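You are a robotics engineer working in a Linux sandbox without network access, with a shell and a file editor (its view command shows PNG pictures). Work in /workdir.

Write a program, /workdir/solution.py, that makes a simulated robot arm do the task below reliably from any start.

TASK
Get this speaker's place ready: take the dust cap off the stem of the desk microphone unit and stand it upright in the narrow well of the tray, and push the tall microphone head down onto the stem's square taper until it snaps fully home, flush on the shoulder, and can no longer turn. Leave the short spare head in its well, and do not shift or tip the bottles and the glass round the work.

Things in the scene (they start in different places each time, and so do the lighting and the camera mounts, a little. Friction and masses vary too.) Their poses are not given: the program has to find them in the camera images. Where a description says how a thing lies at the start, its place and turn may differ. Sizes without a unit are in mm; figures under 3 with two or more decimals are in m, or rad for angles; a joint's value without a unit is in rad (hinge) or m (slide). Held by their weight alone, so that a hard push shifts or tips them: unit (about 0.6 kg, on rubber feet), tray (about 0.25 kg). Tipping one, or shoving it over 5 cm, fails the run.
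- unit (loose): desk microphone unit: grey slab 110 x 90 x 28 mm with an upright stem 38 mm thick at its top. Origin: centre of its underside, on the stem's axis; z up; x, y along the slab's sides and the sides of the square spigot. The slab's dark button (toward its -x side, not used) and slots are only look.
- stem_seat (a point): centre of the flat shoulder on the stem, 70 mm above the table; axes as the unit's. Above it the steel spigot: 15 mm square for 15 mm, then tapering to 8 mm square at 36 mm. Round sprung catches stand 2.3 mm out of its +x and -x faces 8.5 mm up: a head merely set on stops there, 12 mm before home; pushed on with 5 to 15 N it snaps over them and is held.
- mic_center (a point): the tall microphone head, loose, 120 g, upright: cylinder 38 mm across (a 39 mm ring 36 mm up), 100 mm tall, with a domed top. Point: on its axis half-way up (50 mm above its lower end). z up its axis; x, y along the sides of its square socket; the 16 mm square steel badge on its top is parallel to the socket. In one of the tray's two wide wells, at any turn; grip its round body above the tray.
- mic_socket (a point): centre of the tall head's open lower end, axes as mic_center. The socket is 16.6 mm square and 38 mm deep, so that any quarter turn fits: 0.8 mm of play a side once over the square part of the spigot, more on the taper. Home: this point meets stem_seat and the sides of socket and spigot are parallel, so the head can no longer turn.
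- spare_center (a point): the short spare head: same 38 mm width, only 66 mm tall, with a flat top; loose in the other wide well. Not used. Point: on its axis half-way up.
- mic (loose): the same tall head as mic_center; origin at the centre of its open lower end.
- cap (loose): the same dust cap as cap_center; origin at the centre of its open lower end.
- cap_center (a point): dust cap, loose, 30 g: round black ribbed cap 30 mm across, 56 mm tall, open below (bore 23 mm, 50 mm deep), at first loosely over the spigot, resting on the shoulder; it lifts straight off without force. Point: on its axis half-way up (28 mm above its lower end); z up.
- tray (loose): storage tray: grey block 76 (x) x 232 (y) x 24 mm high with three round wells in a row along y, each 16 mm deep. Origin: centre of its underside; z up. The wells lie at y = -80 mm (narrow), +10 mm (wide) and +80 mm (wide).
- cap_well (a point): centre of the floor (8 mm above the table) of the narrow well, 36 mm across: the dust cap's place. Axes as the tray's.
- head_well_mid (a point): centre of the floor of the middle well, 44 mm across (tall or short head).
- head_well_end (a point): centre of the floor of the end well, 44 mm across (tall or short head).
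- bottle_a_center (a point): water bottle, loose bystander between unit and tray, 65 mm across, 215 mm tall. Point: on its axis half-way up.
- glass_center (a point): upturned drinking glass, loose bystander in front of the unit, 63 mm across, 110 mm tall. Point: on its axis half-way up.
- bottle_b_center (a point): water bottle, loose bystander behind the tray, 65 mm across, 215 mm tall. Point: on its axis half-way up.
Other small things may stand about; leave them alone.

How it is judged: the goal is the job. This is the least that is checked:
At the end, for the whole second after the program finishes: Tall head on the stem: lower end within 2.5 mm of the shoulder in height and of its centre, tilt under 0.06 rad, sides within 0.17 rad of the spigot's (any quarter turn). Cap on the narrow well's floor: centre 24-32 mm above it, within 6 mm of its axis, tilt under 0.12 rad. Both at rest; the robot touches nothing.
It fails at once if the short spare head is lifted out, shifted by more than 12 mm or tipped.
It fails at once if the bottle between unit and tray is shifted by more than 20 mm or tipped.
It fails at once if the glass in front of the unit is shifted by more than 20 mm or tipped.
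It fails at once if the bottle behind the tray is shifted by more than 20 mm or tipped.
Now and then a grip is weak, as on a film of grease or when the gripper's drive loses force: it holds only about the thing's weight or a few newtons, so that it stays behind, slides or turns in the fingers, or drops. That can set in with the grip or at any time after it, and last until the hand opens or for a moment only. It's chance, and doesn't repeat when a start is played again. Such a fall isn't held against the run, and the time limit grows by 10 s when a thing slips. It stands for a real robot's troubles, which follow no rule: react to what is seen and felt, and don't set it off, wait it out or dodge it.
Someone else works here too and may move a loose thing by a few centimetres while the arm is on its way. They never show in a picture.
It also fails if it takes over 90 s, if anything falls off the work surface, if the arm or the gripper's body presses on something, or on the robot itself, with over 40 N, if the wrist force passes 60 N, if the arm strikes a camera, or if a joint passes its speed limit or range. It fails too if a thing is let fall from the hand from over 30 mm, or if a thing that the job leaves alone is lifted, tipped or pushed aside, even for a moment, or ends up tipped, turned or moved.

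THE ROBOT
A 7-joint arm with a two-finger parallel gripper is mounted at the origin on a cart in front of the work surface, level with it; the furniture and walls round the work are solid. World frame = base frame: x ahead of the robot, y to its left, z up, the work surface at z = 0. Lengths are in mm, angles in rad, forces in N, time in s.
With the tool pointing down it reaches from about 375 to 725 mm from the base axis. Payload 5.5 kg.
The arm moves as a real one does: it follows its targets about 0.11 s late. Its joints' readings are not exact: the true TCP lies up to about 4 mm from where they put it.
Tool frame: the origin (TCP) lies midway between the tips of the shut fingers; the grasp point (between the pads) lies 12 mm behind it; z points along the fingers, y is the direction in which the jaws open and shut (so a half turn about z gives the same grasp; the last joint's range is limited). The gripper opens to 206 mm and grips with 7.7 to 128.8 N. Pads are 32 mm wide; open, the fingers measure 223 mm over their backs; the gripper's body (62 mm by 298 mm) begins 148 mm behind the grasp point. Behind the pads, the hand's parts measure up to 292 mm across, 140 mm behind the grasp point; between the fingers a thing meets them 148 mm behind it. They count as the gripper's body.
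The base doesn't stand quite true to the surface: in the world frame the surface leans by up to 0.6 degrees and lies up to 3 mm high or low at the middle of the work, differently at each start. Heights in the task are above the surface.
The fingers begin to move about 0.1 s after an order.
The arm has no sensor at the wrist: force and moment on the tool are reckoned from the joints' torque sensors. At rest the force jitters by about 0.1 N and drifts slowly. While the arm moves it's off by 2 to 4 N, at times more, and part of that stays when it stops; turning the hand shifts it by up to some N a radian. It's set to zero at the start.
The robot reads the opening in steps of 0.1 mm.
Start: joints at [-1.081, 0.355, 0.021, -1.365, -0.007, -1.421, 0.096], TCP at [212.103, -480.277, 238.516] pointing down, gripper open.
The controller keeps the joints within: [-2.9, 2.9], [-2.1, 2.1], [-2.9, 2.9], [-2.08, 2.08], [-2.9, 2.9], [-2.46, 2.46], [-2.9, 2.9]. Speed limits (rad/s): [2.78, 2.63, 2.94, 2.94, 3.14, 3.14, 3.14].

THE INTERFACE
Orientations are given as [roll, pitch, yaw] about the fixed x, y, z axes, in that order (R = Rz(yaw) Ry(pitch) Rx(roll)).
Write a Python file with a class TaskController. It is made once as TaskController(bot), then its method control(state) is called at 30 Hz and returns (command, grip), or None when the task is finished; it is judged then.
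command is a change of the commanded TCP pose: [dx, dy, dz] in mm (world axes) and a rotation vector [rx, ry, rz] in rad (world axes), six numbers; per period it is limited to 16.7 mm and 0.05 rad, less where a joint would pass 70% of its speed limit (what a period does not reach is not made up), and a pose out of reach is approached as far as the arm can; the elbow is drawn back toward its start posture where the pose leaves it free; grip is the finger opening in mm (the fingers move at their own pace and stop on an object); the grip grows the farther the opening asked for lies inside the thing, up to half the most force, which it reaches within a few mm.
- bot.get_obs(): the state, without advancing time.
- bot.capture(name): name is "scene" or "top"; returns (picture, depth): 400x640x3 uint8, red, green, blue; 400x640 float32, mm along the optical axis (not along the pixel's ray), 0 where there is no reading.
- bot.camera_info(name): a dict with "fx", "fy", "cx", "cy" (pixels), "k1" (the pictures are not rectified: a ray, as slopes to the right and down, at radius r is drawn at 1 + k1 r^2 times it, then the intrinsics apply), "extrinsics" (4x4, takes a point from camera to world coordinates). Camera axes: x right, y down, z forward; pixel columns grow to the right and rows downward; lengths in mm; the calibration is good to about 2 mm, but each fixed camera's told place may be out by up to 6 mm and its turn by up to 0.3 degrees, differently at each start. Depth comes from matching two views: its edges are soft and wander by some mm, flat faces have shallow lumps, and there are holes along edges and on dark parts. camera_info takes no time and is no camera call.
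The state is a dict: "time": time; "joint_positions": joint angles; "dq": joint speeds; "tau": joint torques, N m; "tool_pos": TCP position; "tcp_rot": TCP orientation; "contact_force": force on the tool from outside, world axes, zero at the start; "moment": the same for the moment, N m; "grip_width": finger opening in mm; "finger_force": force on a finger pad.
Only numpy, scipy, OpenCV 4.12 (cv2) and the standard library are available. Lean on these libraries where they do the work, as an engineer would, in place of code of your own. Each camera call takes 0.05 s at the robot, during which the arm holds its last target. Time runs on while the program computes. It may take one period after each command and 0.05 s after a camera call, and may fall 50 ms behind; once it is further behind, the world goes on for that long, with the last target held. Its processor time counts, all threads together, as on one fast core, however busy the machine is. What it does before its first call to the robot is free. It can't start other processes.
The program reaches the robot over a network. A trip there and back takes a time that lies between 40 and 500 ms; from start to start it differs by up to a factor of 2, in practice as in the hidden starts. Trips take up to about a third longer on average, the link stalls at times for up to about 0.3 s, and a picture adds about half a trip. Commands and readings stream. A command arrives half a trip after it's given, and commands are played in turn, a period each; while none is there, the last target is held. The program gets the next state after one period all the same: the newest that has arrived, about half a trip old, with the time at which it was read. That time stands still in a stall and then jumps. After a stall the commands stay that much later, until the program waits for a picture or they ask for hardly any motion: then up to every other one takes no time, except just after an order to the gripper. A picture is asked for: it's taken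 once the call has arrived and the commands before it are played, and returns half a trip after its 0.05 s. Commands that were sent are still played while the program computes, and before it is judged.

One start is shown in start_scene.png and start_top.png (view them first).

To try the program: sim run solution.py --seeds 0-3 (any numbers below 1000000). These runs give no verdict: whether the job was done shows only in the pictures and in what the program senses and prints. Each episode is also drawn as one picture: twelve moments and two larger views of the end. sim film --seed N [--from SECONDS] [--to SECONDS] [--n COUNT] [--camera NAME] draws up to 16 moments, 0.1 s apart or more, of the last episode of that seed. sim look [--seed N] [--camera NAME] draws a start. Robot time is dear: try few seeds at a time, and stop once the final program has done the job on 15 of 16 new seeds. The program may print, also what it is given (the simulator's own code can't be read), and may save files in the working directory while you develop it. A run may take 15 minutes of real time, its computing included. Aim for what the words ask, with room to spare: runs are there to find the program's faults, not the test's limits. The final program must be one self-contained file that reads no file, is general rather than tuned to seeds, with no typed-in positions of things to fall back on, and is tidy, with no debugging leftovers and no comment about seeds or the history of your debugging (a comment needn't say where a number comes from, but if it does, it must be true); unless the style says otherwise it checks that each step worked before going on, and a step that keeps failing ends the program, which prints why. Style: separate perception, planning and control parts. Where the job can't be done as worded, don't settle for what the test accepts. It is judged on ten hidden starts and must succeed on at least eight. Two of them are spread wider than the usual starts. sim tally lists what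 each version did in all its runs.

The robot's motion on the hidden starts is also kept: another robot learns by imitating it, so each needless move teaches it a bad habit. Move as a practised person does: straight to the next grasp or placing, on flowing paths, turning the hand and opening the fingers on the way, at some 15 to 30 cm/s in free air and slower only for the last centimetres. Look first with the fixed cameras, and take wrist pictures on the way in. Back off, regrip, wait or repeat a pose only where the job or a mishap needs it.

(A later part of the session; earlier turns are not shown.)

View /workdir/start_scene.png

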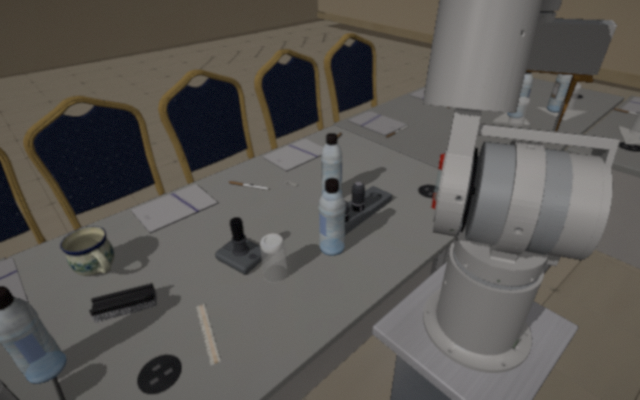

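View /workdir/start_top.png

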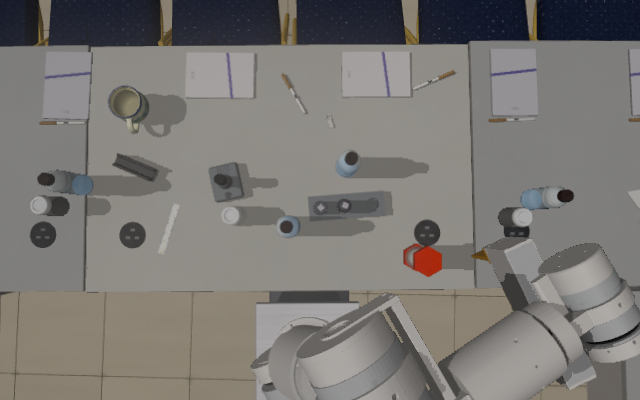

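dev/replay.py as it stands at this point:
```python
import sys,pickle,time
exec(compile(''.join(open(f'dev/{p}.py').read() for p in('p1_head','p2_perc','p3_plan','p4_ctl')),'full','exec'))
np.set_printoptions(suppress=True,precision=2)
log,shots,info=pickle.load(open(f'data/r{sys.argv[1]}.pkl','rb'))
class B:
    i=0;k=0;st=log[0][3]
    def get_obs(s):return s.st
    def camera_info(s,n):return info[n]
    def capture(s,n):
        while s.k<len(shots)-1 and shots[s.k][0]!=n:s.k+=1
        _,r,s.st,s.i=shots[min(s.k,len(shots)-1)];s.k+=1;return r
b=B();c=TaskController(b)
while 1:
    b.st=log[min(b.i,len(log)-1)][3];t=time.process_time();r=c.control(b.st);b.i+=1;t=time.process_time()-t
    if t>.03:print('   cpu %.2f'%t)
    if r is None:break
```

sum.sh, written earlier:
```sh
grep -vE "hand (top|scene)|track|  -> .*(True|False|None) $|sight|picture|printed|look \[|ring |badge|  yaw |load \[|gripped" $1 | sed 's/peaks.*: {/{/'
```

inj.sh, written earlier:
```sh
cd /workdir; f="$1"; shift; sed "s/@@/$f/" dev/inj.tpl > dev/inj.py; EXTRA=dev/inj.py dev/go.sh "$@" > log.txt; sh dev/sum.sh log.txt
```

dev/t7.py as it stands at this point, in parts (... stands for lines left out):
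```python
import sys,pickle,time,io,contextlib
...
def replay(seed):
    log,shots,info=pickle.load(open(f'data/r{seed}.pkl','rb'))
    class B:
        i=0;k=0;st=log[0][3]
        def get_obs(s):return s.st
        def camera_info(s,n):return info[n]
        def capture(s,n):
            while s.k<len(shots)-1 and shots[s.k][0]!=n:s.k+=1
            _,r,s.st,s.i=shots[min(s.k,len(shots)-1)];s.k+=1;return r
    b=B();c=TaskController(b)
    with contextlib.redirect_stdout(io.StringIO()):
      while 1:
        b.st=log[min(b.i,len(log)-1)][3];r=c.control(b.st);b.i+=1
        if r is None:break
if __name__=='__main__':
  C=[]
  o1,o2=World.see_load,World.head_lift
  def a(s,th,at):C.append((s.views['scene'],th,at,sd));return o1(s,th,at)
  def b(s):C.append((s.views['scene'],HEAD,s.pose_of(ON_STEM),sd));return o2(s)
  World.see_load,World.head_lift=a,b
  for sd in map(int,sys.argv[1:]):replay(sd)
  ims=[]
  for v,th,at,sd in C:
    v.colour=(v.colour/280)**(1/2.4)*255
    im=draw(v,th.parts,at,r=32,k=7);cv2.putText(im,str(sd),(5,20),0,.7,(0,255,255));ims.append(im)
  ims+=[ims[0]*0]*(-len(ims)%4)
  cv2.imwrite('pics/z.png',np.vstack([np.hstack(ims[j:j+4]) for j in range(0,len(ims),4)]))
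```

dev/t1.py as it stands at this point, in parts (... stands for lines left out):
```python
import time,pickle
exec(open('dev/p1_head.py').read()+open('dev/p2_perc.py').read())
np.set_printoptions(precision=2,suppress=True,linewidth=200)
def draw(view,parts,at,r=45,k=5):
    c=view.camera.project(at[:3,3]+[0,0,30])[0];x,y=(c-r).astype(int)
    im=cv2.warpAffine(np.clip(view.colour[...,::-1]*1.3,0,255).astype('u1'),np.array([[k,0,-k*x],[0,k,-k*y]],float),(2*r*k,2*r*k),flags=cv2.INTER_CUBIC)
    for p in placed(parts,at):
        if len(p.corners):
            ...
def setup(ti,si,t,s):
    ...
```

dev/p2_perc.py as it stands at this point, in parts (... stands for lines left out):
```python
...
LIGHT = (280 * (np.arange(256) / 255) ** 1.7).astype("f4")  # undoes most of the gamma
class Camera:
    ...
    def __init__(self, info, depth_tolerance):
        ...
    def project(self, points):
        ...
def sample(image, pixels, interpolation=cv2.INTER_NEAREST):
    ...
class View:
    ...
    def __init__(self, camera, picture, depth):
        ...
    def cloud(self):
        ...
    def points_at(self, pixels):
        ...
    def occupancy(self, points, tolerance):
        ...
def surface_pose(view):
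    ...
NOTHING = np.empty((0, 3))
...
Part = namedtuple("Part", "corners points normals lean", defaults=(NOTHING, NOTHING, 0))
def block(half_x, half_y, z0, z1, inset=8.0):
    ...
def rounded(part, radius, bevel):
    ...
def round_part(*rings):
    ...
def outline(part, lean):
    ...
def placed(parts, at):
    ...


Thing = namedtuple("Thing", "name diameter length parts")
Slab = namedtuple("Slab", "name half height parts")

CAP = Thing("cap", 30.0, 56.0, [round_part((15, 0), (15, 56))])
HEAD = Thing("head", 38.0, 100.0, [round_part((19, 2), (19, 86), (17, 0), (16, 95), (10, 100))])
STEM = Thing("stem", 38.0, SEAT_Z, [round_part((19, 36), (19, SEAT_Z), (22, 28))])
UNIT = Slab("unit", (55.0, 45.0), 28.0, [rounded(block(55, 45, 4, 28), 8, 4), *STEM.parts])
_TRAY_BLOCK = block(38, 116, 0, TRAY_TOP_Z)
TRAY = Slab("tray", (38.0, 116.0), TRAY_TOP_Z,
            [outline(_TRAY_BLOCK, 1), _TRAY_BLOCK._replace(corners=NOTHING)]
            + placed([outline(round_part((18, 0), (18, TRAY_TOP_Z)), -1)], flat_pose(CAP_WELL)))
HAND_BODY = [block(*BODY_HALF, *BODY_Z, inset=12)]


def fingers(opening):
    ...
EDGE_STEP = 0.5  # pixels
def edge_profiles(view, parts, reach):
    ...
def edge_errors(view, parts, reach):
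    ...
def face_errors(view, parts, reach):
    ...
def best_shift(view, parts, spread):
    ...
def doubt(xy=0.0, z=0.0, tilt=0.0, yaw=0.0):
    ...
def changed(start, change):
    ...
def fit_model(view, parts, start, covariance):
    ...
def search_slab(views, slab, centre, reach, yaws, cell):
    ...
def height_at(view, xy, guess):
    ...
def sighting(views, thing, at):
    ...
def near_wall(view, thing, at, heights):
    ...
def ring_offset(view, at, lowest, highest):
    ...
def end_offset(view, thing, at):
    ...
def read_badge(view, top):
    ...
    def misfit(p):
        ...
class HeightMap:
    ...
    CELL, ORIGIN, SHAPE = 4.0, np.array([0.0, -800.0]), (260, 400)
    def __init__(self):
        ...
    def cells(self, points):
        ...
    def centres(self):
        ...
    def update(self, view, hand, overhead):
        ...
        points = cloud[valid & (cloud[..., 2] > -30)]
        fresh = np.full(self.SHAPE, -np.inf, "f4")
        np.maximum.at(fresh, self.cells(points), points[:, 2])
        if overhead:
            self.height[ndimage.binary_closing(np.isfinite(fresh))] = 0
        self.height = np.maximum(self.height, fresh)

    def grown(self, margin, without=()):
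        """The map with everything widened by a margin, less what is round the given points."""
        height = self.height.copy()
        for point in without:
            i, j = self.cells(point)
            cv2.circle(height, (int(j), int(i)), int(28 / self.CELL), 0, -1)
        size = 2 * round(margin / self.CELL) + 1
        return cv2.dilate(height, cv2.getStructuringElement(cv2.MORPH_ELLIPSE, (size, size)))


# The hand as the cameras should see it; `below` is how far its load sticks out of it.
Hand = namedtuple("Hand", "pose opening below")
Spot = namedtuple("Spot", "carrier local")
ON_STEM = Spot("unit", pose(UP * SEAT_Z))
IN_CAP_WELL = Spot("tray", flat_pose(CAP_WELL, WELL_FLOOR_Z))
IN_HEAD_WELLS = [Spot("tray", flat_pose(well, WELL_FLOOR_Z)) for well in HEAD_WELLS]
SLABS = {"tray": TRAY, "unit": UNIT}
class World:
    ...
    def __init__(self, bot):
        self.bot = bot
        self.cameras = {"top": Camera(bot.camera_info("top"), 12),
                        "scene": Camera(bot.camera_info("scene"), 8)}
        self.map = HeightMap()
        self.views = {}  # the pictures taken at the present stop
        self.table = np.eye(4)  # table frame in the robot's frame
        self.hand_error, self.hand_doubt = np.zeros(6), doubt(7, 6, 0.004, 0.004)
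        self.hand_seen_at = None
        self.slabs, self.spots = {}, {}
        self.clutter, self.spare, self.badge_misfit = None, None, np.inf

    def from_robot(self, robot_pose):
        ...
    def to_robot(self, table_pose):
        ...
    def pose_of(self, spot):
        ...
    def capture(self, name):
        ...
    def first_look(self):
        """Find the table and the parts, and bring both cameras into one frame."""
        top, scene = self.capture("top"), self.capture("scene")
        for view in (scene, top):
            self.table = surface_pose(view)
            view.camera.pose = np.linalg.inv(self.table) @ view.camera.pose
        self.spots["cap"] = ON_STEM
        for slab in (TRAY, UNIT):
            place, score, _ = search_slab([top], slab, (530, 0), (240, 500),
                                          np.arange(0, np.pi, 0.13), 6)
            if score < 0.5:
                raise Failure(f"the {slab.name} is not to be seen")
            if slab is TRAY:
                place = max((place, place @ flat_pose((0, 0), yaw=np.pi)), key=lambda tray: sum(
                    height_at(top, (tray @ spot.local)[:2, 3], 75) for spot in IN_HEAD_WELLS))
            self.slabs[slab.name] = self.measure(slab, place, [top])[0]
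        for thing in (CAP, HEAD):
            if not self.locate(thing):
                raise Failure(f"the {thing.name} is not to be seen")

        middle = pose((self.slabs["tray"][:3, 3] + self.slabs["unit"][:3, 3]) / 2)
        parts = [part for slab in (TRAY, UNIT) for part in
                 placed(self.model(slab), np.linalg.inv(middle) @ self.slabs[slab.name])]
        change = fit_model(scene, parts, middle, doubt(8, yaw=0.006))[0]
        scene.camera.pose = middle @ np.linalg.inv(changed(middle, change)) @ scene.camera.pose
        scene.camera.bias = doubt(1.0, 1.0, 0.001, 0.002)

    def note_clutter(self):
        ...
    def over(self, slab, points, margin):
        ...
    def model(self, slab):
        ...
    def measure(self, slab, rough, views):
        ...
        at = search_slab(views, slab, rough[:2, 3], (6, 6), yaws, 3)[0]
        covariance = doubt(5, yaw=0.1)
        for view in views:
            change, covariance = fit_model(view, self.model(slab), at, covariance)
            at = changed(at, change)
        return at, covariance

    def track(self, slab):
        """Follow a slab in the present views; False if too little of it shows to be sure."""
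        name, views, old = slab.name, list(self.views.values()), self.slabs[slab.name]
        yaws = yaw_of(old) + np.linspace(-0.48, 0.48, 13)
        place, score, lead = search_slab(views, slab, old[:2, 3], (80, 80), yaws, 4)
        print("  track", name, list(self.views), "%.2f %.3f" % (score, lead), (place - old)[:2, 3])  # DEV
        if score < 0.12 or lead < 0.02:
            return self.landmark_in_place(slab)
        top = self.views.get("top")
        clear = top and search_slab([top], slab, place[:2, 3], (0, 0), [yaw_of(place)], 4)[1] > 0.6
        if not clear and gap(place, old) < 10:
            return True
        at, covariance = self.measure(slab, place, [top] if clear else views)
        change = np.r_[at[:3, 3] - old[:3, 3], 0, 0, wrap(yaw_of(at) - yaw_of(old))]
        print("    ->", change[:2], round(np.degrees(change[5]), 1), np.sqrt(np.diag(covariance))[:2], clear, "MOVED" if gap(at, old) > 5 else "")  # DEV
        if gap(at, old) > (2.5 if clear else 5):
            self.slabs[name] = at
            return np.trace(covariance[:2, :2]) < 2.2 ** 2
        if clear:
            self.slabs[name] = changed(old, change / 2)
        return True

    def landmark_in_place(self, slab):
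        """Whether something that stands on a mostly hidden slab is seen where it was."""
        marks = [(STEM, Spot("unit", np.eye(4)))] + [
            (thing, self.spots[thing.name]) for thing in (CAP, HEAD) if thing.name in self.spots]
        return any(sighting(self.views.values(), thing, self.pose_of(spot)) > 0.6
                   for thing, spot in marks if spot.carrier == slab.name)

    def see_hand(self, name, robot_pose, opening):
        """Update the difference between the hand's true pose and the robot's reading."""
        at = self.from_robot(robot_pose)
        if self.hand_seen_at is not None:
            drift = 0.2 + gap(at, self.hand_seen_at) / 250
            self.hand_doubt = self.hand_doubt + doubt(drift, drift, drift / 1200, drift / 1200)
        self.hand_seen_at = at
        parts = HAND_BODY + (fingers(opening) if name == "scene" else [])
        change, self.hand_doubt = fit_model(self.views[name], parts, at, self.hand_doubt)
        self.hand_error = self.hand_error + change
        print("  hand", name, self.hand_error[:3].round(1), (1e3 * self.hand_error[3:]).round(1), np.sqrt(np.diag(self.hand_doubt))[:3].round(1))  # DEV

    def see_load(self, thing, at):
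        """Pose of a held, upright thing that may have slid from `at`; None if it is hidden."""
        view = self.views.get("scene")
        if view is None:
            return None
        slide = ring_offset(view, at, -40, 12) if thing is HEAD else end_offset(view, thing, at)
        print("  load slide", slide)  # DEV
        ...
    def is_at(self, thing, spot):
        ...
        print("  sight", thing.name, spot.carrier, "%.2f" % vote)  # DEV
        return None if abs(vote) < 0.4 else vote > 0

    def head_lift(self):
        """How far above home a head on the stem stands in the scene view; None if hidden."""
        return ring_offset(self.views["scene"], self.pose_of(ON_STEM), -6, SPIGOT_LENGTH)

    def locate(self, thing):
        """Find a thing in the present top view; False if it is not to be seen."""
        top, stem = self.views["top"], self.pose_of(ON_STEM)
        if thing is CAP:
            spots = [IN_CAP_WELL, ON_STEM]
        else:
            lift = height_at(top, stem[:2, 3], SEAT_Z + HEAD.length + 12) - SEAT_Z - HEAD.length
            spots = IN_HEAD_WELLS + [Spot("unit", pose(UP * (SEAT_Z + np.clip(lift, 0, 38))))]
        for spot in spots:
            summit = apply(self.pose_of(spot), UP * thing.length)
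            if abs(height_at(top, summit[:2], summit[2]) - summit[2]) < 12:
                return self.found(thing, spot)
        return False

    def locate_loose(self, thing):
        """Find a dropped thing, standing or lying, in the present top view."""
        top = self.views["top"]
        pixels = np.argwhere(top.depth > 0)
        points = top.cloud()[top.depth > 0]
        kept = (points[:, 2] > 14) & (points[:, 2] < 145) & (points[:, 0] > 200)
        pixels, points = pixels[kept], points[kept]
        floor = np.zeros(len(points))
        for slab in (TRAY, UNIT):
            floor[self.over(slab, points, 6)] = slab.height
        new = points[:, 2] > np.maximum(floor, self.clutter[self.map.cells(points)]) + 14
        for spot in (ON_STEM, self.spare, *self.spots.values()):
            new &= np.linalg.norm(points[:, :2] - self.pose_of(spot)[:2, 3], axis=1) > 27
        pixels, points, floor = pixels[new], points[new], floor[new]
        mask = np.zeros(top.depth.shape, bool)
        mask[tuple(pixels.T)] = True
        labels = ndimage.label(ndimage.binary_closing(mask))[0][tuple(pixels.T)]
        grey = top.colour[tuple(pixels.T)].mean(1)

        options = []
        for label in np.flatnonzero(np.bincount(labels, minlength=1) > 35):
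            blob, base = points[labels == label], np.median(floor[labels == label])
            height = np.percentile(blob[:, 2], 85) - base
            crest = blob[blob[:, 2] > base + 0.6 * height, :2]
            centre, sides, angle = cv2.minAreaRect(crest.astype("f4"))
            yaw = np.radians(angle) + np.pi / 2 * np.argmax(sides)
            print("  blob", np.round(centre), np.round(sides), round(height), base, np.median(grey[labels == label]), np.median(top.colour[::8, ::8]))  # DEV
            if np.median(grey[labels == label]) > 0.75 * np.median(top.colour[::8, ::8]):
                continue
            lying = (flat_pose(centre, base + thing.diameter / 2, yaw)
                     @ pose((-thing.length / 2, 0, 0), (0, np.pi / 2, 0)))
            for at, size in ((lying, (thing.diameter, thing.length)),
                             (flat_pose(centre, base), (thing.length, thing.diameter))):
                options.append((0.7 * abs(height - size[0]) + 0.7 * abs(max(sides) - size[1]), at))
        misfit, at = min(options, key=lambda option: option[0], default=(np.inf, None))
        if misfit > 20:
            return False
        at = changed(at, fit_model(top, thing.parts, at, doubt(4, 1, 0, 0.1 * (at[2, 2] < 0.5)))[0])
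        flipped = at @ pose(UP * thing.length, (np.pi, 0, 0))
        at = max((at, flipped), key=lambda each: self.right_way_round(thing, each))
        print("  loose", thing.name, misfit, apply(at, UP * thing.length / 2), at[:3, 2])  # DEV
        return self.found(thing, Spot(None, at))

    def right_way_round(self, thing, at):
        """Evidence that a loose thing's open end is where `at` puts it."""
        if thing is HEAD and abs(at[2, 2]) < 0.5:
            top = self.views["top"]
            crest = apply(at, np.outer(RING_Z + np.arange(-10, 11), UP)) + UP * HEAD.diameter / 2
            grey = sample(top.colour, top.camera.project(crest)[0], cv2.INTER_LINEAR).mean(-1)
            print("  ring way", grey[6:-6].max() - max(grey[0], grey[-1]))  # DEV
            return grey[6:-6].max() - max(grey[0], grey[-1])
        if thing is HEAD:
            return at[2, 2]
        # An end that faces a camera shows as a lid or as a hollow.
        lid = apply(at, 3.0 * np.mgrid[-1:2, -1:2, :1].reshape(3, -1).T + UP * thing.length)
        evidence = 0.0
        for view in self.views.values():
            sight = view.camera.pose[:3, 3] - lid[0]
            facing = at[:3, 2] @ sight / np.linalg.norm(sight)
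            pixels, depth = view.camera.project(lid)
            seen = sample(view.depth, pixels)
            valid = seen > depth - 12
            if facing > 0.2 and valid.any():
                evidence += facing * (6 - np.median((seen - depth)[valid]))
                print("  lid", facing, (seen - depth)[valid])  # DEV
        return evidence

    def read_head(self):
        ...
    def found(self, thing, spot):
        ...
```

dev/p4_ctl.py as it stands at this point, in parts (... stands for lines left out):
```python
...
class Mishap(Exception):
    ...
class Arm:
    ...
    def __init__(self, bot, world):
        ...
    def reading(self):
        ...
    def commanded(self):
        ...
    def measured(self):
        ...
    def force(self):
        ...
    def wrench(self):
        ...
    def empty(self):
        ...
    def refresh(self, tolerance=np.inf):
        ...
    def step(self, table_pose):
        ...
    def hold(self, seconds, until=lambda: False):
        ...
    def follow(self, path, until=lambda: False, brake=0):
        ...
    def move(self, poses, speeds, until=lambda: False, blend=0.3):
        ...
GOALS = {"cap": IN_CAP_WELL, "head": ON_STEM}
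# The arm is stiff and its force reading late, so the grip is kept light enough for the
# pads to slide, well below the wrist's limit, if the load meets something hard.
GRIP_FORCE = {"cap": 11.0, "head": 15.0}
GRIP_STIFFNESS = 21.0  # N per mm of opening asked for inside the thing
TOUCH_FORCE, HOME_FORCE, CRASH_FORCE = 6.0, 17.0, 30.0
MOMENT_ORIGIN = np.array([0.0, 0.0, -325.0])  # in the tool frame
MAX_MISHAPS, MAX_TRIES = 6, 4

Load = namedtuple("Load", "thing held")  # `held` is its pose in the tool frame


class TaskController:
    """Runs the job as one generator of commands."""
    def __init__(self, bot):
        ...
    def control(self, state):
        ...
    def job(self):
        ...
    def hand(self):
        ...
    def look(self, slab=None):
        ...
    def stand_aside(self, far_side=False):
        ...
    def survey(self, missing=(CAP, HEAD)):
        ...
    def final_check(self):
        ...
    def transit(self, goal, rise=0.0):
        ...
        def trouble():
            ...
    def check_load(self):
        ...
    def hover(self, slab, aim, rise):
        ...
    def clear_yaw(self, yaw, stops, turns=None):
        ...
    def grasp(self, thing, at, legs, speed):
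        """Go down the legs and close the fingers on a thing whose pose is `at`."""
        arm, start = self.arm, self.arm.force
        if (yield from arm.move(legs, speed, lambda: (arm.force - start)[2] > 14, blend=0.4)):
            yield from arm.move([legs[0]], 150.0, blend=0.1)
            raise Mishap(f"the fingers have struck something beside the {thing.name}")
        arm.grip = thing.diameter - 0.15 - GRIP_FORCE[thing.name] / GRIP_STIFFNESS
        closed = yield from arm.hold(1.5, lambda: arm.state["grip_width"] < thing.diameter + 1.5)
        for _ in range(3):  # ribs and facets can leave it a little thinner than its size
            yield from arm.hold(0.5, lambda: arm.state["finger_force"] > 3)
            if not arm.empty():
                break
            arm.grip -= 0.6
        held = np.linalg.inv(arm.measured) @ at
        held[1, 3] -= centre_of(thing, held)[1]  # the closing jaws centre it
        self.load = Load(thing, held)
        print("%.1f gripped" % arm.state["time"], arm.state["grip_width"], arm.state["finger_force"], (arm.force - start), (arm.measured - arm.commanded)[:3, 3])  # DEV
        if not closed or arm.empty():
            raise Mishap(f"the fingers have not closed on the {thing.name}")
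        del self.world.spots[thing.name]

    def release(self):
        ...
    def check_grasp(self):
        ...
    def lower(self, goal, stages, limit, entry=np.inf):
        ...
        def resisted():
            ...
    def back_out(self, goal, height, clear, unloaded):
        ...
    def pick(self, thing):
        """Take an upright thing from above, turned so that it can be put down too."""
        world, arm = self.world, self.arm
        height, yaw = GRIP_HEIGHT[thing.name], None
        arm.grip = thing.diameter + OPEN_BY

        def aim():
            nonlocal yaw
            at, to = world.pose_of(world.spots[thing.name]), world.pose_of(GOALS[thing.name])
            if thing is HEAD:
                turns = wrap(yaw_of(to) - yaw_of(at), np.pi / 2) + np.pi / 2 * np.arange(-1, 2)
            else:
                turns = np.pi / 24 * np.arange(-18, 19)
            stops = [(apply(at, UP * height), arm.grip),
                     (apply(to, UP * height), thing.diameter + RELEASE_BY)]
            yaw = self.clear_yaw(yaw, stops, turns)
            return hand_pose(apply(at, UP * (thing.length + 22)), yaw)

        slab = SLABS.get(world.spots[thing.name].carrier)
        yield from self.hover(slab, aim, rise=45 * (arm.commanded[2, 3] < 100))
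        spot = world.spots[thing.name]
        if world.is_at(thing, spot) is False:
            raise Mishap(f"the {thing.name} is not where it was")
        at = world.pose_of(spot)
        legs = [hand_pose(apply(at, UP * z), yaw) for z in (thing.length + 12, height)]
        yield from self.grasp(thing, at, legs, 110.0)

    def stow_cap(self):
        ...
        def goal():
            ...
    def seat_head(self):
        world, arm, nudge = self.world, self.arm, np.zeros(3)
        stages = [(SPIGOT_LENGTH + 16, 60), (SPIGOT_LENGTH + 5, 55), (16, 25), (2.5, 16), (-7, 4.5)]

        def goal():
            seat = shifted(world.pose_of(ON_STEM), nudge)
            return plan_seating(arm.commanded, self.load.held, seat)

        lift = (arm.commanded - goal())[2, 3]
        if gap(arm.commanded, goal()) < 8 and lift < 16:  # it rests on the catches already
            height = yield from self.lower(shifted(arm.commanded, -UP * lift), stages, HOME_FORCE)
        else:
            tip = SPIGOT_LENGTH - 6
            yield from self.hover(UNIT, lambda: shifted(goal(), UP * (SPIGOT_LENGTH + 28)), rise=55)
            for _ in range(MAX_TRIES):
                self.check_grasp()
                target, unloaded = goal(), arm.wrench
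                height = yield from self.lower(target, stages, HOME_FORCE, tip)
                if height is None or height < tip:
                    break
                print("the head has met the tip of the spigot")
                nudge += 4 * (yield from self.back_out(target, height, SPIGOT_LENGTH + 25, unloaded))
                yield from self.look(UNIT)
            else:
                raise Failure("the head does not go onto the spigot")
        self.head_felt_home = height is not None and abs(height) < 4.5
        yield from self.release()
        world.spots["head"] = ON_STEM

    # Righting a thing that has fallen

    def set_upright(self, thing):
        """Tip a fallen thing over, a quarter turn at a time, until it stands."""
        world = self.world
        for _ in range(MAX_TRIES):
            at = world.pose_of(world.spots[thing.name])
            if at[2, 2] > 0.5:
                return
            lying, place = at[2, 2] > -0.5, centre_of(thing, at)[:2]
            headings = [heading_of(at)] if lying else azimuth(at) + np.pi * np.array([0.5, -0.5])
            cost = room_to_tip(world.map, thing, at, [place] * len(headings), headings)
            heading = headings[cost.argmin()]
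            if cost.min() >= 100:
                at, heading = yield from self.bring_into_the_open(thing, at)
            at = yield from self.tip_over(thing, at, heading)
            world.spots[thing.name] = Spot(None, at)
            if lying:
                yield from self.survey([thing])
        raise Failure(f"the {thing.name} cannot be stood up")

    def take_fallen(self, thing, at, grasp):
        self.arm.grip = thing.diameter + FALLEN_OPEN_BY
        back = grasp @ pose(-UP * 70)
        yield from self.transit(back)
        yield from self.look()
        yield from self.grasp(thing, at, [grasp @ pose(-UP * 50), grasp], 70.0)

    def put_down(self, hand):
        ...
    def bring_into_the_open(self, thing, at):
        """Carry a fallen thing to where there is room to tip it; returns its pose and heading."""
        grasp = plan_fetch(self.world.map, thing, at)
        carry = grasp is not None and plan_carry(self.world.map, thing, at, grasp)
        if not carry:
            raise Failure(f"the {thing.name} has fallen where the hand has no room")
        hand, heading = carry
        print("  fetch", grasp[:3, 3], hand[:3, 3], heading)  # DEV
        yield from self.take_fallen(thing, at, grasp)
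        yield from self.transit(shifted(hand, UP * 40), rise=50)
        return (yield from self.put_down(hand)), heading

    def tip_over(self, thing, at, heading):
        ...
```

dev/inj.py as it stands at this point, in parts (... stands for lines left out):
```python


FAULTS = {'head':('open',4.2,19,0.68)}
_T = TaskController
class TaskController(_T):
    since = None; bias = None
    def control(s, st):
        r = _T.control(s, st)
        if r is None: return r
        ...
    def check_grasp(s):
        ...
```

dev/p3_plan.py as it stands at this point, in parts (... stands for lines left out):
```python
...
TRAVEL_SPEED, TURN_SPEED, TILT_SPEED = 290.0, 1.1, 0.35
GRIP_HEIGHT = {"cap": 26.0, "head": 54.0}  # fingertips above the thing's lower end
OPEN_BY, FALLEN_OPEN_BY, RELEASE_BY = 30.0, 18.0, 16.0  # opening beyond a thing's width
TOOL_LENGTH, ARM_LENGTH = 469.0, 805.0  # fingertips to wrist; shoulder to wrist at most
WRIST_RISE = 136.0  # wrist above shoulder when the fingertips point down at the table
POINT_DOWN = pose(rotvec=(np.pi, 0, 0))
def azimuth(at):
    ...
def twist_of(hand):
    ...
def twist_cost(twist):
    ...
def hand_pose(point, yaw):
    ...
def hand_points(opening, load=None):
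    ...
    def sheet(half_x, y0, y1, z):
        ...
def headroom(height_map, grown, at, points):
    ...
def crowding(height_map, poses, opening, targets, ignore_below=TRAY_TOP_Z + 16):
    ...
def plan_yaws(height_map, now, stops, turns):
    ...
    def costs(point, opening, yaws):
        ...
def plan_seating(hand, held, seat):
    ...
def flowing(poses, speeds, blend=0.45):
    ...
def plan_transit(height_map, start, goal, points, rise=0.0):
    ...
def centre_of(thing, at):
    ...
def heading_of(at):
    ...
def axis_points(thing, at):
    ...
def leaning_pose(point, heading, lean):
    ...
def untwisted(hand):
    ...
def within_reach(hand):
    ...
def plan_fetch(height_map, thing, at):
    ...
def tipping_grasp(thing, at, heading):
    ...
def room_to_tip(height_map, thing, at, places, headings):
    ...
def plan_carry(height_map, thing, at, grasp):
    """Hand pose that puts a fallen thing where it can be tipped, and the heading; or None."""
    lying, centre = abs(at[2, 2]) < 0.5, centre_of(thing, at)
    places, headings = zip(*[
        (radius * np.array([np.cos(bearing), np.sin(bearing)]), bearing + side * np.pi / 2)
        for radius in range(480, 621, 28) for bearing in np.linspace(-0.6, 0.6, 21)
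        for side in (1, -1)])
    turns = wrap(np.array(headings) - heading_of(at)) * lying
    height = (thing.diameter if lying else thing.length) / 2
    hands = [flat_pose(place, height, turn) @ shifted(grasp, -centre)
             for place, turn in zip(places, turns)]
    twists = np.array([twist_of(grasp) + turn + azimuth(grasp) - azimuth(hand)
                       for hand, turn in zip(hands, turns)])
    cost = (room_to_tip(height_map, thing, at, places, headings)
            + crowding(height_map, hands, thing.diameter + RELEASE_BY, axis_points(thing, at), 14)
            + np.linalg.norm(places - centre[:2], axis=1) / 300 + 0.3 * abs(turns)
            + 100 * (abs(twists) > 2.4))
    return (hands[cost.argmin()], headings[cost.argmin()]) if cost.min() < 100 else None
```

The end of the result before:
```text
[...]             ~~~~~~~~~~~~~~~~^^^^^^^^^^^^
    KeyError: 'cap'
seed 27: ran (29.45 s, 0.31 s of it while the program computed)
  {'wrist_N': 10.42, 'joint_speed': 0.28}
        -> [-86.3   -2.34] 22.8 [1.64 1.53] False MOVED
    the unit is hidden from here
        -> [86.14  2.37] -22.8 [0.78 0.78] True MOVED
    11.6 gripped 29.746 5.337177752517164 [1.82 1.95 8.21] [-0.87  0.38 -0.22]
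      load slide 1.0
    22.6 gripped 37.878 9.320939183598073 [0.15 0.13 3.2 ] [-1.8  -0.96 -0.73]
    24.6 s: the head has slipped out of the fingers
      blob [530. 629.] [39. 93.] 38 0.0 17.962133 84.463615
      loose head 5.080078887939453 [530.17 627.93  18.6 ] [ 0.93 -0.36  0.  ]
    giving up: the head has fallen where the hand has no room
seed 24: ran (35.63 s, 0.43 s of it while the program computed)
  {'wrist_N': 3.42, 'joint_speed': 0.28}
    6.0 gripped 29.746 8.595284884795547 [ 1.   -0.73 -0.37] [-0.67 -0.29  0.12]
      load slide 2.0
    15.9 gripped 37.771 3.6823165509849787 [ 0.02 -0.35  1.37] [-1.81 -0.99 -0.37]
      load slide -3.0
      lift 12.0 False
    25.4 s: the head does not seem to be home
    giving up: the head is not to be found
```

```bash
cd /workdir; python3 dev/replay.py 27 2>&1 | head -14; cat > dev/t13.py <<'E'
exec(open('dev/t7.py').read().split("if __name__")[0])
o=World.locate;ims=[]
def l(s,t):
    r=o(s,t);st=s.pose_of(ON_STEM);print(t.name,r,height_at(s.views['top'],st[:2,3],182),file=sys.stderr)
    v=s.views['top']
    if t is HEAD:
        ims.append(draw(v,s.model(UNIT),s.slabs['unit'],r=40,k=6));d=View(v.camera,np.zeros((400,640,3),'u1'),v.depth);d.colour=np.dstack([np.clip(v.cloud()[...,2],0,250)*(v.depth>0)*.77]*3);ims.append(draw(d,s.model(UNIT),s.slabs['unit'],r=40,k=6))
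    return r
World.locate=l;replay(24)
log,shots,info=pickle.load(open('data/r27.pkl','rb'))
a=np.hstack(ims[-4:]);b=np.hstack([shots[k][1][0][...,::-1] for k in(1,2,3)])
cv2.imwrite('pics/z.png',np.vstack([a,b]))
E
python3 dev/t13.py
```

View /workdir/pics/z.png

```text
  badge [0.1 9.9 8. ] -44.8 0.2
  yaw -0.50 cost 0.70 [630.42 -85.14  96.  ]
   cpu 0.35
4.2 look [ 0.3  2.2 -1.1]
  hand top [ 7.  -0.2  1.5] [-0.8 -0.5  0.6] [1.2 1.2 1. ]
  hand scene [6.1 0.7 1. ] [-0.8  1.4  3.8] [1.  0.9 0.7]
  track tray ['scene', 'top'] 0.84 0.144 [0. 0.]
    -> [-0.02 -0.09] 0.1 [0.57 0.74] True 
  track unit ['scene', 'top'] 0.27 0.026 [-80.   4.]
    -> [-86.3   -2.34] 22.8 [1.64 1.53] False MOVED
  badge [ 0.1 10.   8. ] 44.9 0.19
the unit is hidden from here
   cpu 0.45
  track tray ['top'] 0.83 0.148 [0. 0.]
cap True 124.53460155898779
head True 124.53460155898779
cap True 157.8287587310715
head False 157.8287587310715
head False 155.77152142828595
```

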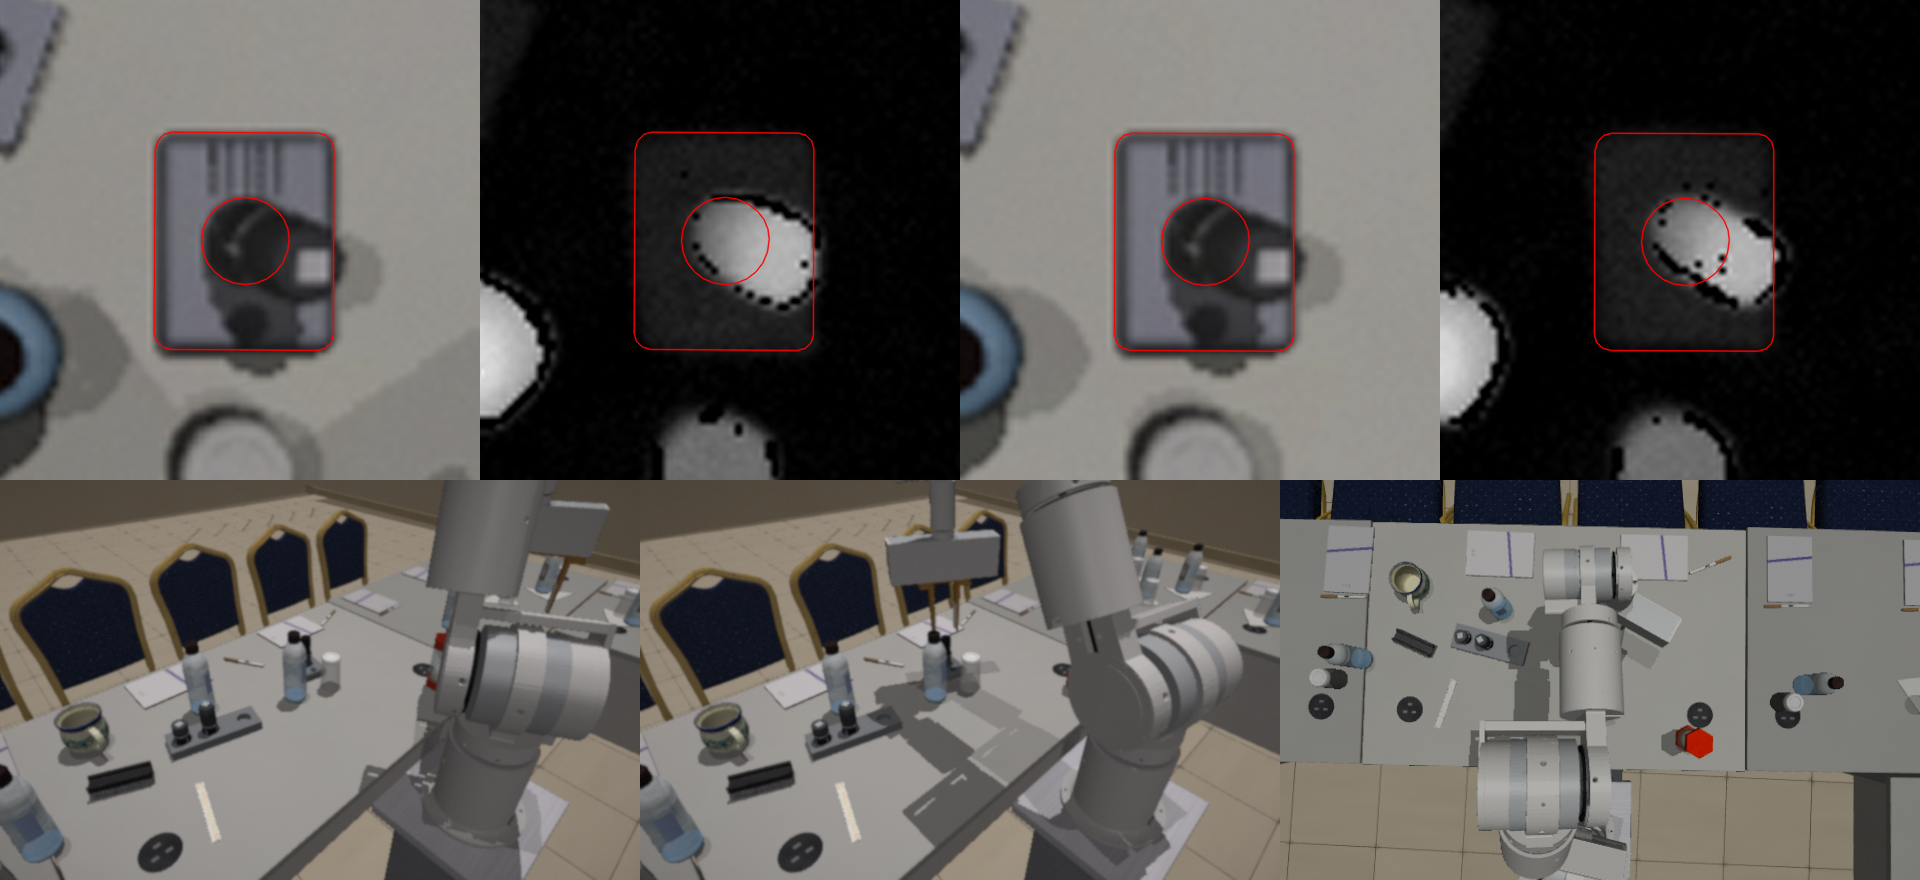

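```bash
cd /workdir; python3 - <<'E'
def rep(a,b):
    global s
    assert a in s,a
    s=s.replace(a,b)
s=open('dev/p2_perc.py').read()
a=s.index('    def track(');b=s.index('    def see_hand')
s=s[:a]+'''    def track(self, slab):
        """Follow a slab in the present views; False if too little of it shows to be sure."""
        name, views, old = slab.name, list(self.views.values()), self.slabs[slab.name]
        yaws = yaw_of(old) + np.linspace(-0.48, 0.48, 13)
        place, score, lead = search_slab(views, slab, old[:2, 3], (72, 72), yaws, 4)
        print("  track", name, list(self.views), "%.2f %.3f" % (score, lead), (place - old)[:2, 3])  # DEV
        top = self.views.get("top")
        clear = top and search_slab([top], slab, place[:2, 3], (0, 0), [yaw_of(place)], 4)[1] > 0.6
        if not clear:
            if self.looks_the_same(slab):
                return True
            if score < 0.3 or lead < 0.02:
                return False
            if gap(place, old) < 10:
                return True
        at, covariance = self.measure(slab, place, [top] if clear else views)
        change = np.r_[at[:3, 3] - old[:3, 3], 0, 0, wrap(yaw_of(at) - yaw_of(old))]
        print("    ->", change[:2], round(np.degrees(change[5]), 1), np.sqrt(np.diag(covariance))[:2], clear, "MOVED" if gap(at, old) > 5 else "")  # DEV
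        if np.trace(covariance[:2, :2]) > 2.2 ** 2:
            return gap(at, old) < 5
        if gap(at, old) > 5:
            self.slabs[name], self.earlier_scene[name] = at, self.views.get("scene")
        elif clear:
            self.slabs[name] = at if gap(at, old) > 2.5 else changed(old, change / 2)
        return True

    def looks_the_same(self, slab):
        """Whether what the scene camera sees of a slab, however little, is as it was."""
        before, now = self.earlier_scene[slab.name], self.views.get("scene")
        if before is None or now is None:
            return False
        centre = now.camera.project(self.slabs[slab.name][:3, 3])[0]
        pixels = np.round(centre) + np.dstack(np.mgrid[-70:71, -50:51])
        (old, old_valid), (new, new_valid) = before.points_at(pixels), now.points_at(pixels)
        shift = sample(now.depth, pixels) - sample(before.depth, pixels)
        front = np.where(shift[..., None] > 0, old, new)
        ceiling = SEAT_Z - 4 if slab is UNIT else slab.height + 8
        on_slab = (old_valid & new_valid & self.over(slab, front, 25)
                   & (front[..., 2] > 12) & (front[..., 2] < ceiling))
        print("  same", slab.name, on_slab.sum(), np.mean(abs(shift[on_slab]) < 15))  # DEV
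        return on_slab.sum() > 50 and np.mean(abs(shift[on_slab]) < 15) > 0.88

'''+s[b:]
rep("        scene.camera.bias = doubt(1.0, 1.0, 0.001, 0.002)\n","        scene.camera.bias = doubt(1.0, 1.0, 0.001, 0.002)\n        self.earlier_scene = dict.fromkeys(SLABS, scene)\n")
rep("        self.slabs, self.spots = {}, {}\n","        self.slabs, self.spots, self.earlier_scene = {}, {}, {}\n        self.head_lean = np.zeros(2)  # how far the top of a head set on the spigot is off its axis\n")
rep('''STEM = Thing("stem", 38.0, SEAT_Z, [round_part((19, 36), (19, SEAT_Z), (22, 28))])
UNIT = Slab("unit", (55.0, 45.0), 28.0, [rounded(block(55, 45, 4, 28), 8, 4), *STEM.parts])''','''UNIT = Slab("unit", (55.0, 45.0), 28.0,
            [rounded(block(55, 45, 4, 28), 8, 4), round_part((22, 28), (19, SEAT_Z))])''')
a=s.index('    def locate(');b=s.index('    def locate_loose')
s=s[:a]+'''    def locate(self, thing):
        """Find a thing at one of its proper places in the present top view."""
        for spot in [IN_CAP_WELL, ON_STEM] if thing is CAP else IN_HEAD_WELLS:
            summit = apply(self.pose_of(spot), UP * thing.length)
            if abs(height_at(self.views["top"], summit[:2], summit[2]) - summit[2]) < 12:
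                return self.found(thing, spot)
        return thing is HEAD and self.locate_on_spigot()

    def locate_on_spigot(self):
        """Find the head on the spigot, where it leans unless it has been pushed home."""
        top, unit = self.views["top"], self.slabs["unit"]
        points = apply(np.linalg.inv(unit), top.cloud()[top.depth > 0])
        points = points[(np.hypot(*points[:, :2].T) < 45) & (abs(points[:, 2] - 185) < 35)]
        if len(points) < 40:
            return False
        summit = points[np.argsort(points[:, 2])[-40:]].mean(0)
        self.found(HEAD, Spot("unit", pose(summit - UP * HEAD.length)))
        local = self.spots["head"].local
        self.head_lean = (unit[:3, :3] @ local[:3, 3])[:2]
        self.spots["head"] = Spot("unit", flat_pose((0, 0), max(local[2, 3], SEAT_Z), yaw_of(local)))
        print("  on spigot", local[:3, 3])  # DEV
        return True

'''+s[b:]
rep('''        return ring_offset(self.views["scene"], self.pose_of(ON_STEM), -6, SPIGOT_LENGTH)''','''        lift = ring_offset(self.views["scene"], self.pose_of(ON_STEM), -6, SPIGOT_LENGTH)
        return None if lift is None or lift < -3 else lift''')
open('dev/p2_perc.py','w').write(s)
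s=open('dev/p4_ctl.py').read()
rep("        del self.world.spots[thing.name]\n","        self.world.spots.pop(thing.name, None)\n")
rep('''        arm.grip = thing.diameter + OPEN_BY

''','''        arm.grip = thing.diameter + OPEN_BY
        if thing is HEAD and world.spots["head"].carrier == "unit":
            # Jaws that close along its lean set a loosely perched head straight.
            (x, y), stem = world.head_lean, world.pose_of(ON_STEM)[:3, 3]
            yaw = yaw_of(untwisted(hand_pose(stem, np.arctan2(-x, y))))
            arm.grip += 1.5 * np.hypot(x, y)

''')
rep('''        if world.is_at(thing, spot) is False:''','''        if spot.carrier != GOALS[thing.name].carrier and world.is_at(thing, spot) is False:''')
rep("and lift < 16:","and lift < 18:")
open('dev/p4_ctl.py','w').write(s)
E
for i in 5 7 9 12 14 16 19 20 21 22 27; do python3 dev/replay.py $i 2>&1 | grep -E "same|Error|MOVED" | tr '\n' ' ' | sed 's/\(0\.[0-9][0-9]\)[0-9]*/\1/g'; echo; done
bash dev/inj.sh "{'head':('open',4.2,19,0.68)}" 24;  bash dev/inj.sh "{'cap':('open',1.5,1.8,2)}" 25; bash dev/inj.sh "{'head':('off',8,-5)}" 27
```

```text
  same unit 693 0.98   same tray 1471 0.99   same tray 1374 0.97   same unit 686 0.98 
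  same unit 459 0.98   same tray 1377 0.99   same tray 1296 0.96   same unit 450 0.97 
  same unit 665 0.99   same tray 1628 0.98   same tray 1508 0.97   same unit 701 0.97 
  same tray 1520 0.99   same unit 514 0.97   same tray 1571 0.99   same tray 1448 0.97   same tray 1458 0.94   same unit 516 0.97 
  same unit 676 0.97   same tray 1867 0.99   same tray 1799 0.96   same unit 671 0.98 
  same unit 392 0.95   same unit 404 0.92   same tray 1301 0.98   same tray 1222 0.96   same unit 403 0.92 
  same unit 488 0.98   same tray 1907 0.98   same tray 1833 0.97   same unit 481 0.96 
  same unit 730 0.96   same tray 1136 0.97   same tray 1105 0.97   same tray 1094 0.91   same unit 722 0.97 
  same unit 460 0.96   same tray 859 0.97   same tray 806 0.94   same unit 456 0.92 
  same unit 746 0.98   same tray 1505 0.99   same tray 1410 0.94   same unit 768 0.98 
  same unit 246 0.96   same tray 1770 0.99 
seed 24: ran (27.72 s, 0.35 s of it while the program computed)
  {'wrist_N': 5.01, 'joint_speed': 0.31}
      same tray 1340 0.9932835820895523
      same unit 447 0.9955257270693513
    6.1 gripped 29.746 8.734122746391222 [ 0.49 -0.49 -0.48] [-0.61 -0.29  0.15]
      same tray 1347 0.994060876020787
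      same unit 439 0.9772209567198178
      load slide 2.0
      same tray 1253 0.9688747007182761
    16.2 gripped 37.771 6.436346434056759 [-0.96 -2.52  0.69] [-1.75 -0.99 -0.35]
      same tray 1280 0.925
      same unit 435 0.9862068965517241
      load slide -2.0
      lift -1.0 False
    done: the cap is in its well and the head is home
seed 25: stopped at 90.00 s: out of time (90.0 s, 1.44 s of it while the program computed)
  {'wrist_N': 18.4, 'joint_speed': 0.37}
      same unit 689 0.9724238026124818
    6.4 gripped 29.639 5.673206411884166 [-0.31  1.1  -0.32] [-0.6  -0.22 -0.07]
    8.8 s: the cap has slipped out of the fingers
      blob [ 629. -106.] [31. 54.] 33 0.0 21.497416 102.26151
      loose cap 3.0582035064697264 [ 627.02 -107.34   15.09] [-0.92  0.4  -0.  ]
      fetch [ 627.02 -107.34    6.09] [531.78 318.76   6.  ] 2.1107963267948966
    17.3 gripped 29.746 6.525721005164087 [ 0.92 -0.99  2.97] [-0.75  0.06  0.09]
    28.8 gripped 29.746 3.8031484186649323 [-0.84  1.09 -0.64] [-1.09 -1.18 -0.32]
      tip [ 1.05  1.07  0.03 -1.21 -0.69 -1.4  -0.73] 53.52613089605926
      blob [530. 320.] [28. 31.] 38 0.0 18.154121 101.03164
      lid 0.9688816950073482 [47.27 48.07 42.54 37.77 45.02 31.01 43.65 27.65 26.37]
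      loose cap 13.650180244445801 [529.94 317.54  27.96] [ 0.  0. -1.]
    46.4 gripped 29.104 4.326026923581594 [-0.55  0.43 -0.17] [-0.1  -0.08  0.08]
      tip [ 1.1   1.07 -0.07 -1.18 -0.6  -1.38 -0.79] 50
      fetch [535.73 307.87   6.  ] [471.81 309.21   6.  ] -0.9707963267948966
    58.4 gripped 29.746 8.059071153402328 [ 0.02 -0.31 -0.05] [ 0.53 -0.85  0.13]
      same unit 575 0.8417391304347827
    68.1 gripped 29.853 3.240133741466238 [ 0.34 -1.02  0.85] [0.13 0.15 0.12]
      tip [-0.07  0.92  0.35 -1.31  0.44 -1.32  0.99] 59.80362186780832
    73.1  resisted at 5.8 [-0.87 -4.58 20.33]
      blob [468. 318.] [30. 26.] 55 0.0 21.71274 101.03164
      lid 0.9720054725671511 [ 3.31 -1.7  -1.7   2.81 -3.02 -0.73 -4.67  3.03]
      loose cap 0.7762981414794922 [467.47 316.48  27.99] [-0. -0.  1.]
    82.3 gripped 29.96 4.800793178120082 [-0.24 -0.51  3.29] [-0.17 -0.07 -0.46]
      same tray 631 0.9746434231378764
      load slide 1.0
seed 27: ran (29.08 s, 0.28 s of it while the program computed)
  {'wrist_N': 31.39, 'joint_speed': 0.28}
      same unit 262 0.9427480916030534
    6.5 gripped 29.746 5.129408247739775 [1.85 1.68 2.8 ] [-1.43  0.7  -0.68]
      same tray 1760 0.9914772727272727
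      load slide 1.0
      same tray 1669 0.9706411024565608
    17.3 gripped 37.771 8.394125998020172 [1.48 2.03 8.96] [-1.73 -0.93 -0.71]
      same unit 267 0.9063670411985019
      load slide 1.0
    22.9  resisted at 36.6 [ 1.73  0.51 19.96]
    25.9  resisted at 0.1 [-4.4   4.69 17.23]
      lift -2.0 True
    done: the cap is in its well and the head is home
```

```bash
cd /workdir; python3 - <<'E'
def rep(a,b):
    global s
    assert a in s,a
    s=s.replace(a,b)
s=open('dev/p2_perc.py').read()
rep('''            if self.looks_the_same(slab):
                return True
            if score < 0.3 or lead < 0.02:
                return False
            if gap(place, old) < 10:
                return True
''','''            if score < 0.3 or lead < 0.02:
                return self.share_unchanged(slab) > 0.88
            if gap(place, old) < 10 or self.share_unchanged(slab) > 0.95:
                return True
''')
rep('''    def looks_the_same(self, slab):
        """Whether what the scene camera sees of a slab, however little, is as it was."""''','''    def share_unchanged(self, slab):
        """Of what the scene camera sees of a slab, however little, the share that is as it was."""''')
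rep('''        if before is None or now is None:
            return False''','''        if before is None or now is None:
            return 0.0''')
rep("return on_slab.sum() > 50 and np.mean(abs(shift[on_slab]) < 15) > 0.88","return np.sum(abs(shift[on_slab]) < 15) / max(on_slab.sum(), 60)")
rep('''        flipped = at @ pose(UP * thing.length, (np.pi, 0, 0))
        at = max((at, flipped), key=lambda each: self.right_way_round(thing, each))
''','''        at = self.right_way_round(thing, at)
''')
rep('''    def right_way_round(self, thing, at):
        """Evidence''','''    def right_way_round(self, thing, at):
        """A loose thing's pose, turned end for end if the present views say so."""
        flipped = at @ pose(UP * thing.length, (np.pi, 0, 0))
        return max((at, flipped), key=lambda each: self.end_evidence(thing, each))

    def end_evidence(self, thing, at):
        """Evidence''')
open('dev/p2_perc.py','w').write(s)
s=open('dev/p4_ctl.py').read()
a=s.index('    def set_upright');b=s.index('    def take_fallen')
s=s[:a]+'''    def set_upright(self, thing):
        """Tip a fallen thing over, a quarter turn at a time, until it stands."""
        world = self.world
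        for _ in range(MAX_RIGHTING_STEPS):
            at = world.pose_of(world.spots[thing.name])
            if at[2, 2] > 0.5:
                return
            lying = at[2, 2] > -0.5
            headings = [heading_of(at)] if lying else azimuth(at) + np.pi * np.array([0.5, -0.5])
            places = [centre_of(thing, at)[:2]] * len(headings)
            cost = room_to_tip(world.map, thing, at, places, headings)
            if cost.min() >= 100:
                at = yield from self.bring_into_the_open(thing, at)
            else:
                at = yield from self.tip_over(thing, at, headings[cost.argmin()])
                if lying:
                    yield from self.survey([thing])
                    continue
            world.spots[thing.name] = Spot(None, at)
        raise Failure(f"the {thing.name} cannot be stood up")

'''+s[b:]
rep("MAX_MISHAPS, MAX_TRIES = 6, 4","MAX_MISHAPS, MAX_TRIES, MAX_RIGHTING_STEPS = 6, 4, 7")
rep("returns its pose and heading.","returns its new pose.")
rep('''        carry = grasp is not None and plan_carry(self.world.map, thing, at, grasp)
        if not carry:''','''        hand = None if grasp is None else plan_carry(self.world.map, thing, at, grasp)
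        if hand is None:''')
rep("        hand, heading = carry\n","")
rep("hand[:3, 3], heading)","hand[:3, 3])")
rep('''        return (yield from self.put_down(hand)), heading
''','''        at = yield from self.put_down(hand)
        if thing is CAP:  # lying across the arm, it shows one end to the scene camera
            self.world.views = {}
            self.world.capture("scene")
            at = self.world.right_way_round(thing, at)
        return at
''')
rep('''        yield from self.transit(shifted(hand, UP * 40), rise=50)
''','''        self.world.map.clear(axis_points(thing, at))
        yield from self.transit(shifted(hand, UP * 40), rise=50)
''')
open('dev/p4_ctl.py','w').write(s)
s=open('dev/p2_perc.py').read()
rep('''    def grown(self, margin, without=()):
        """The map with everything widened by a margin, less what is round the given points."""
        height = self.height.copy()
        for point in without:
            i, j = self.cells(point)
            cv2.circle(height, (int(j), int(i)), int(28 / self.CELL), 0, -1)
''','''    def without(self, points):
        """The heights, less what stands round the given points."""
        height = self.height.copy()
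        for point in points:
            i, j = self.cells(point)
            cv2.circle(height, (int(j), int(i)), int(28 / self.CELL), 0, -1)
        return height

    def clear(self, points):
        self.height = self.without(points)

    def grown(self, margin, without=()):
        """The heights with everything widened by a margin."""
        height = self.without(without)
''')
open('dev/p2_perc.py','w').write(s)
s=open('dev/p3_plan.py').read()
rep("where it can be tipped, and the heading; or None.","where it can be tipped, or None.")
rep("return (hands[cost.argmin()], headings[cost.argmin()]) if","return hands[cost.argmin()] if")
open('dev/p3_plan.py','w').write(s)
E
sed -i 's/|sight|/|sight|same |/' dev/sum.sh
bash dev/inj.sh "{'head':('open',4.2,19,0.78)}" 24;  bash dev/inj.sh "{'cap':('open',1.5,1.8,2)}" 25; bash dev/inj.sh "{'head':('open',0.55,0.85,2)}" 28;  bash dev/inj.sh "{'head':('off',-9,-9)}" 29
```

```text
seed 24: ran (38.26 s, 0.28 s of it while the program computed)
  {'wrist_N': 30.96, 'joint_speed': 0.28}
    6.0 gripped 29.746 9.031078736297786 [ 0.73 -0.86 -0.3 ] [-0.5  -0.3   0.18]
      load slide 0.0
    15.9 gripped 37.771 3.7345927488058805 [ 0.32 -0.56  1.48] [-1.79 -0.99 -0.37]
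      load slide -3.0
      lift 14.0 False
    25.4 s: the head does not seem to be home
      on spigot [12.73 20.76 78.92]
    33.0 gripped 37.557 7.608703002333641 [-0.98  0.53 -0.16] [ 0.04 -0.25  0.58]
    35.1  resisted at -1.0 [ 0.66  0.47 17.35]
      lift 0.0 True
    done: the cap is in its well and the head is home
seed 25: ran (66.66 s, 0.89 s of it while the program computed)
  {'wrist_N': 27.74, 'joint_speed': 0.49}
    6.3 gripped 29.639 5.7562198920641094 [-0.5   0.83 -0.22] [-0.29 -0.09  0.08]
    8.7 s: the cap has slipped out of the fingers
      blob [ 664. -241.] [30. 54.] 31 0.0 22.151438 101.03164
      lid 0.2093951326495978 [ 7.34  2.9   5.97  4.35 -0.09  2.97  1.35  5.67 -0.02]
      loose cap 2.4803344726562497 [ 664.1  -240.16   15.1 ] [-0.49  0.87  0.  ]
      fetch [ 664.1  -240.16   14.46] [620.     0.    14.36]
    16.9 gripped 29.746 3.093275814418064 [ 0.36 -0.31  0.43] [-1.02 -2.91  0.5 ]
      lid 0.4768562818693017 [-3.54 -6.98 -5.53 -8.65 -9.03 -8.94]
    30.0 gripped 29.746 4.389515966176987 [-0.36 -0.99  0.51] [-1.85 -2.88 -0.36]
      tip [ 0.54  1.08 -0.01 -1.2  -0.66 -1.39 -0.74] 75.5751733910894
      blob [623.   5.] [26. 31.] 55 0.0 20.856838 101.03164
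      lid 0.9873680949474934 [-2.81  5.92 -1.47  0.94  6.84 -1.   -2.01  0.33  1.42]
      lid 0.5458280225141314 [-1.95  2.45  3.46 14.89 -0.08  7.39 16.09 17.77  5.53]
      loose cap 0.7685182571411133 [621.09   2.2   27.93] [-0. -0.  1.]
    46.5 gripped 29.639 5.919627417970332 [1.14 1.37 7.47] [-1.02 -0.07 -2.16]
      load slide 1.0
    56.6 gripped 37.664 10.908851958811283 [0.37 1.38 7.97] [-0.24  0.03 -0.86]
      load slide -1.0
    63.7  resisted at 1.6 [-2.    1.22 17.1 ]
      lift -2.0 True
    done: the cap is in its well and the head is home
seed 28: ran (37.92 s, 0.28 s of it while the program computed)
  {'wrist_N': 28.46, 'joint_speed': 0.27}
    7.4 gripped 29.96 4.042960871011019 [-0.09  0.26  0.13] [-0.9  -0.95 -0.08]
      load slide 1.0
    18.4 gripped 37.449999999999996 6.735354401171207 [-0.33 -1.19  8.72] [ 0.44  0.74 -0.44]
    20.1 s: the head has slipped out of the fingers
    26.6 gripped 37.664 14.58851583302021 [ 2.06  0.42 13.95] [-0.72  0.06  0.26]
      load slide -3.0
    34.9  resisted at 0.3 [-2.66 -0.29 18.33]
      lift -2.0 True
    done: the cap is in its well and the head is home
seed 29: ran (38.25 s, 0.59 s of it while the program computed)
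  {'wrist_N': 41.51, 'joint_speed': 0.44}
    7.0 gripped 29.639 7.713642865419388 [-0.54 -1.43  0.37] [ 0.24 -0.46  0.48]
      load slide 2.0
    18.1 gripped 37.664 5.542933540418744 [0.16 0.69 7.43] [-0.14 -0.18 -0.71]
      load slide 0.0
    23.5  resisted at 35.9 [-2.98 -1.31 22.67]
    the head has met the tip of the spigot
      contact [ 6.37 -1.88  0.  ] [ 0.7   0.45 43.07]
      load slide None
    26.9  resisted at 36.9 [-1.81 -1.46 26.8 ]
    the head has met the tip of the spigot
      contact [11.74  0.6  -0.  ] [ 0.89 -1.75 26.7 ]
      load slide None
    30.2  resisted at 37.0 [-2.22 -4.29 23.85]
    the head has met the tip of the spigot
      contact [ 0.18 38.85 -0.  ] [ 3.35 -6.89 28.82]
      load slide None
    35.1  resisted at 5.7 [-5.74  2.63 25.36]
      lift -2.0 False
    done: the cap is in its well and the head is home
```

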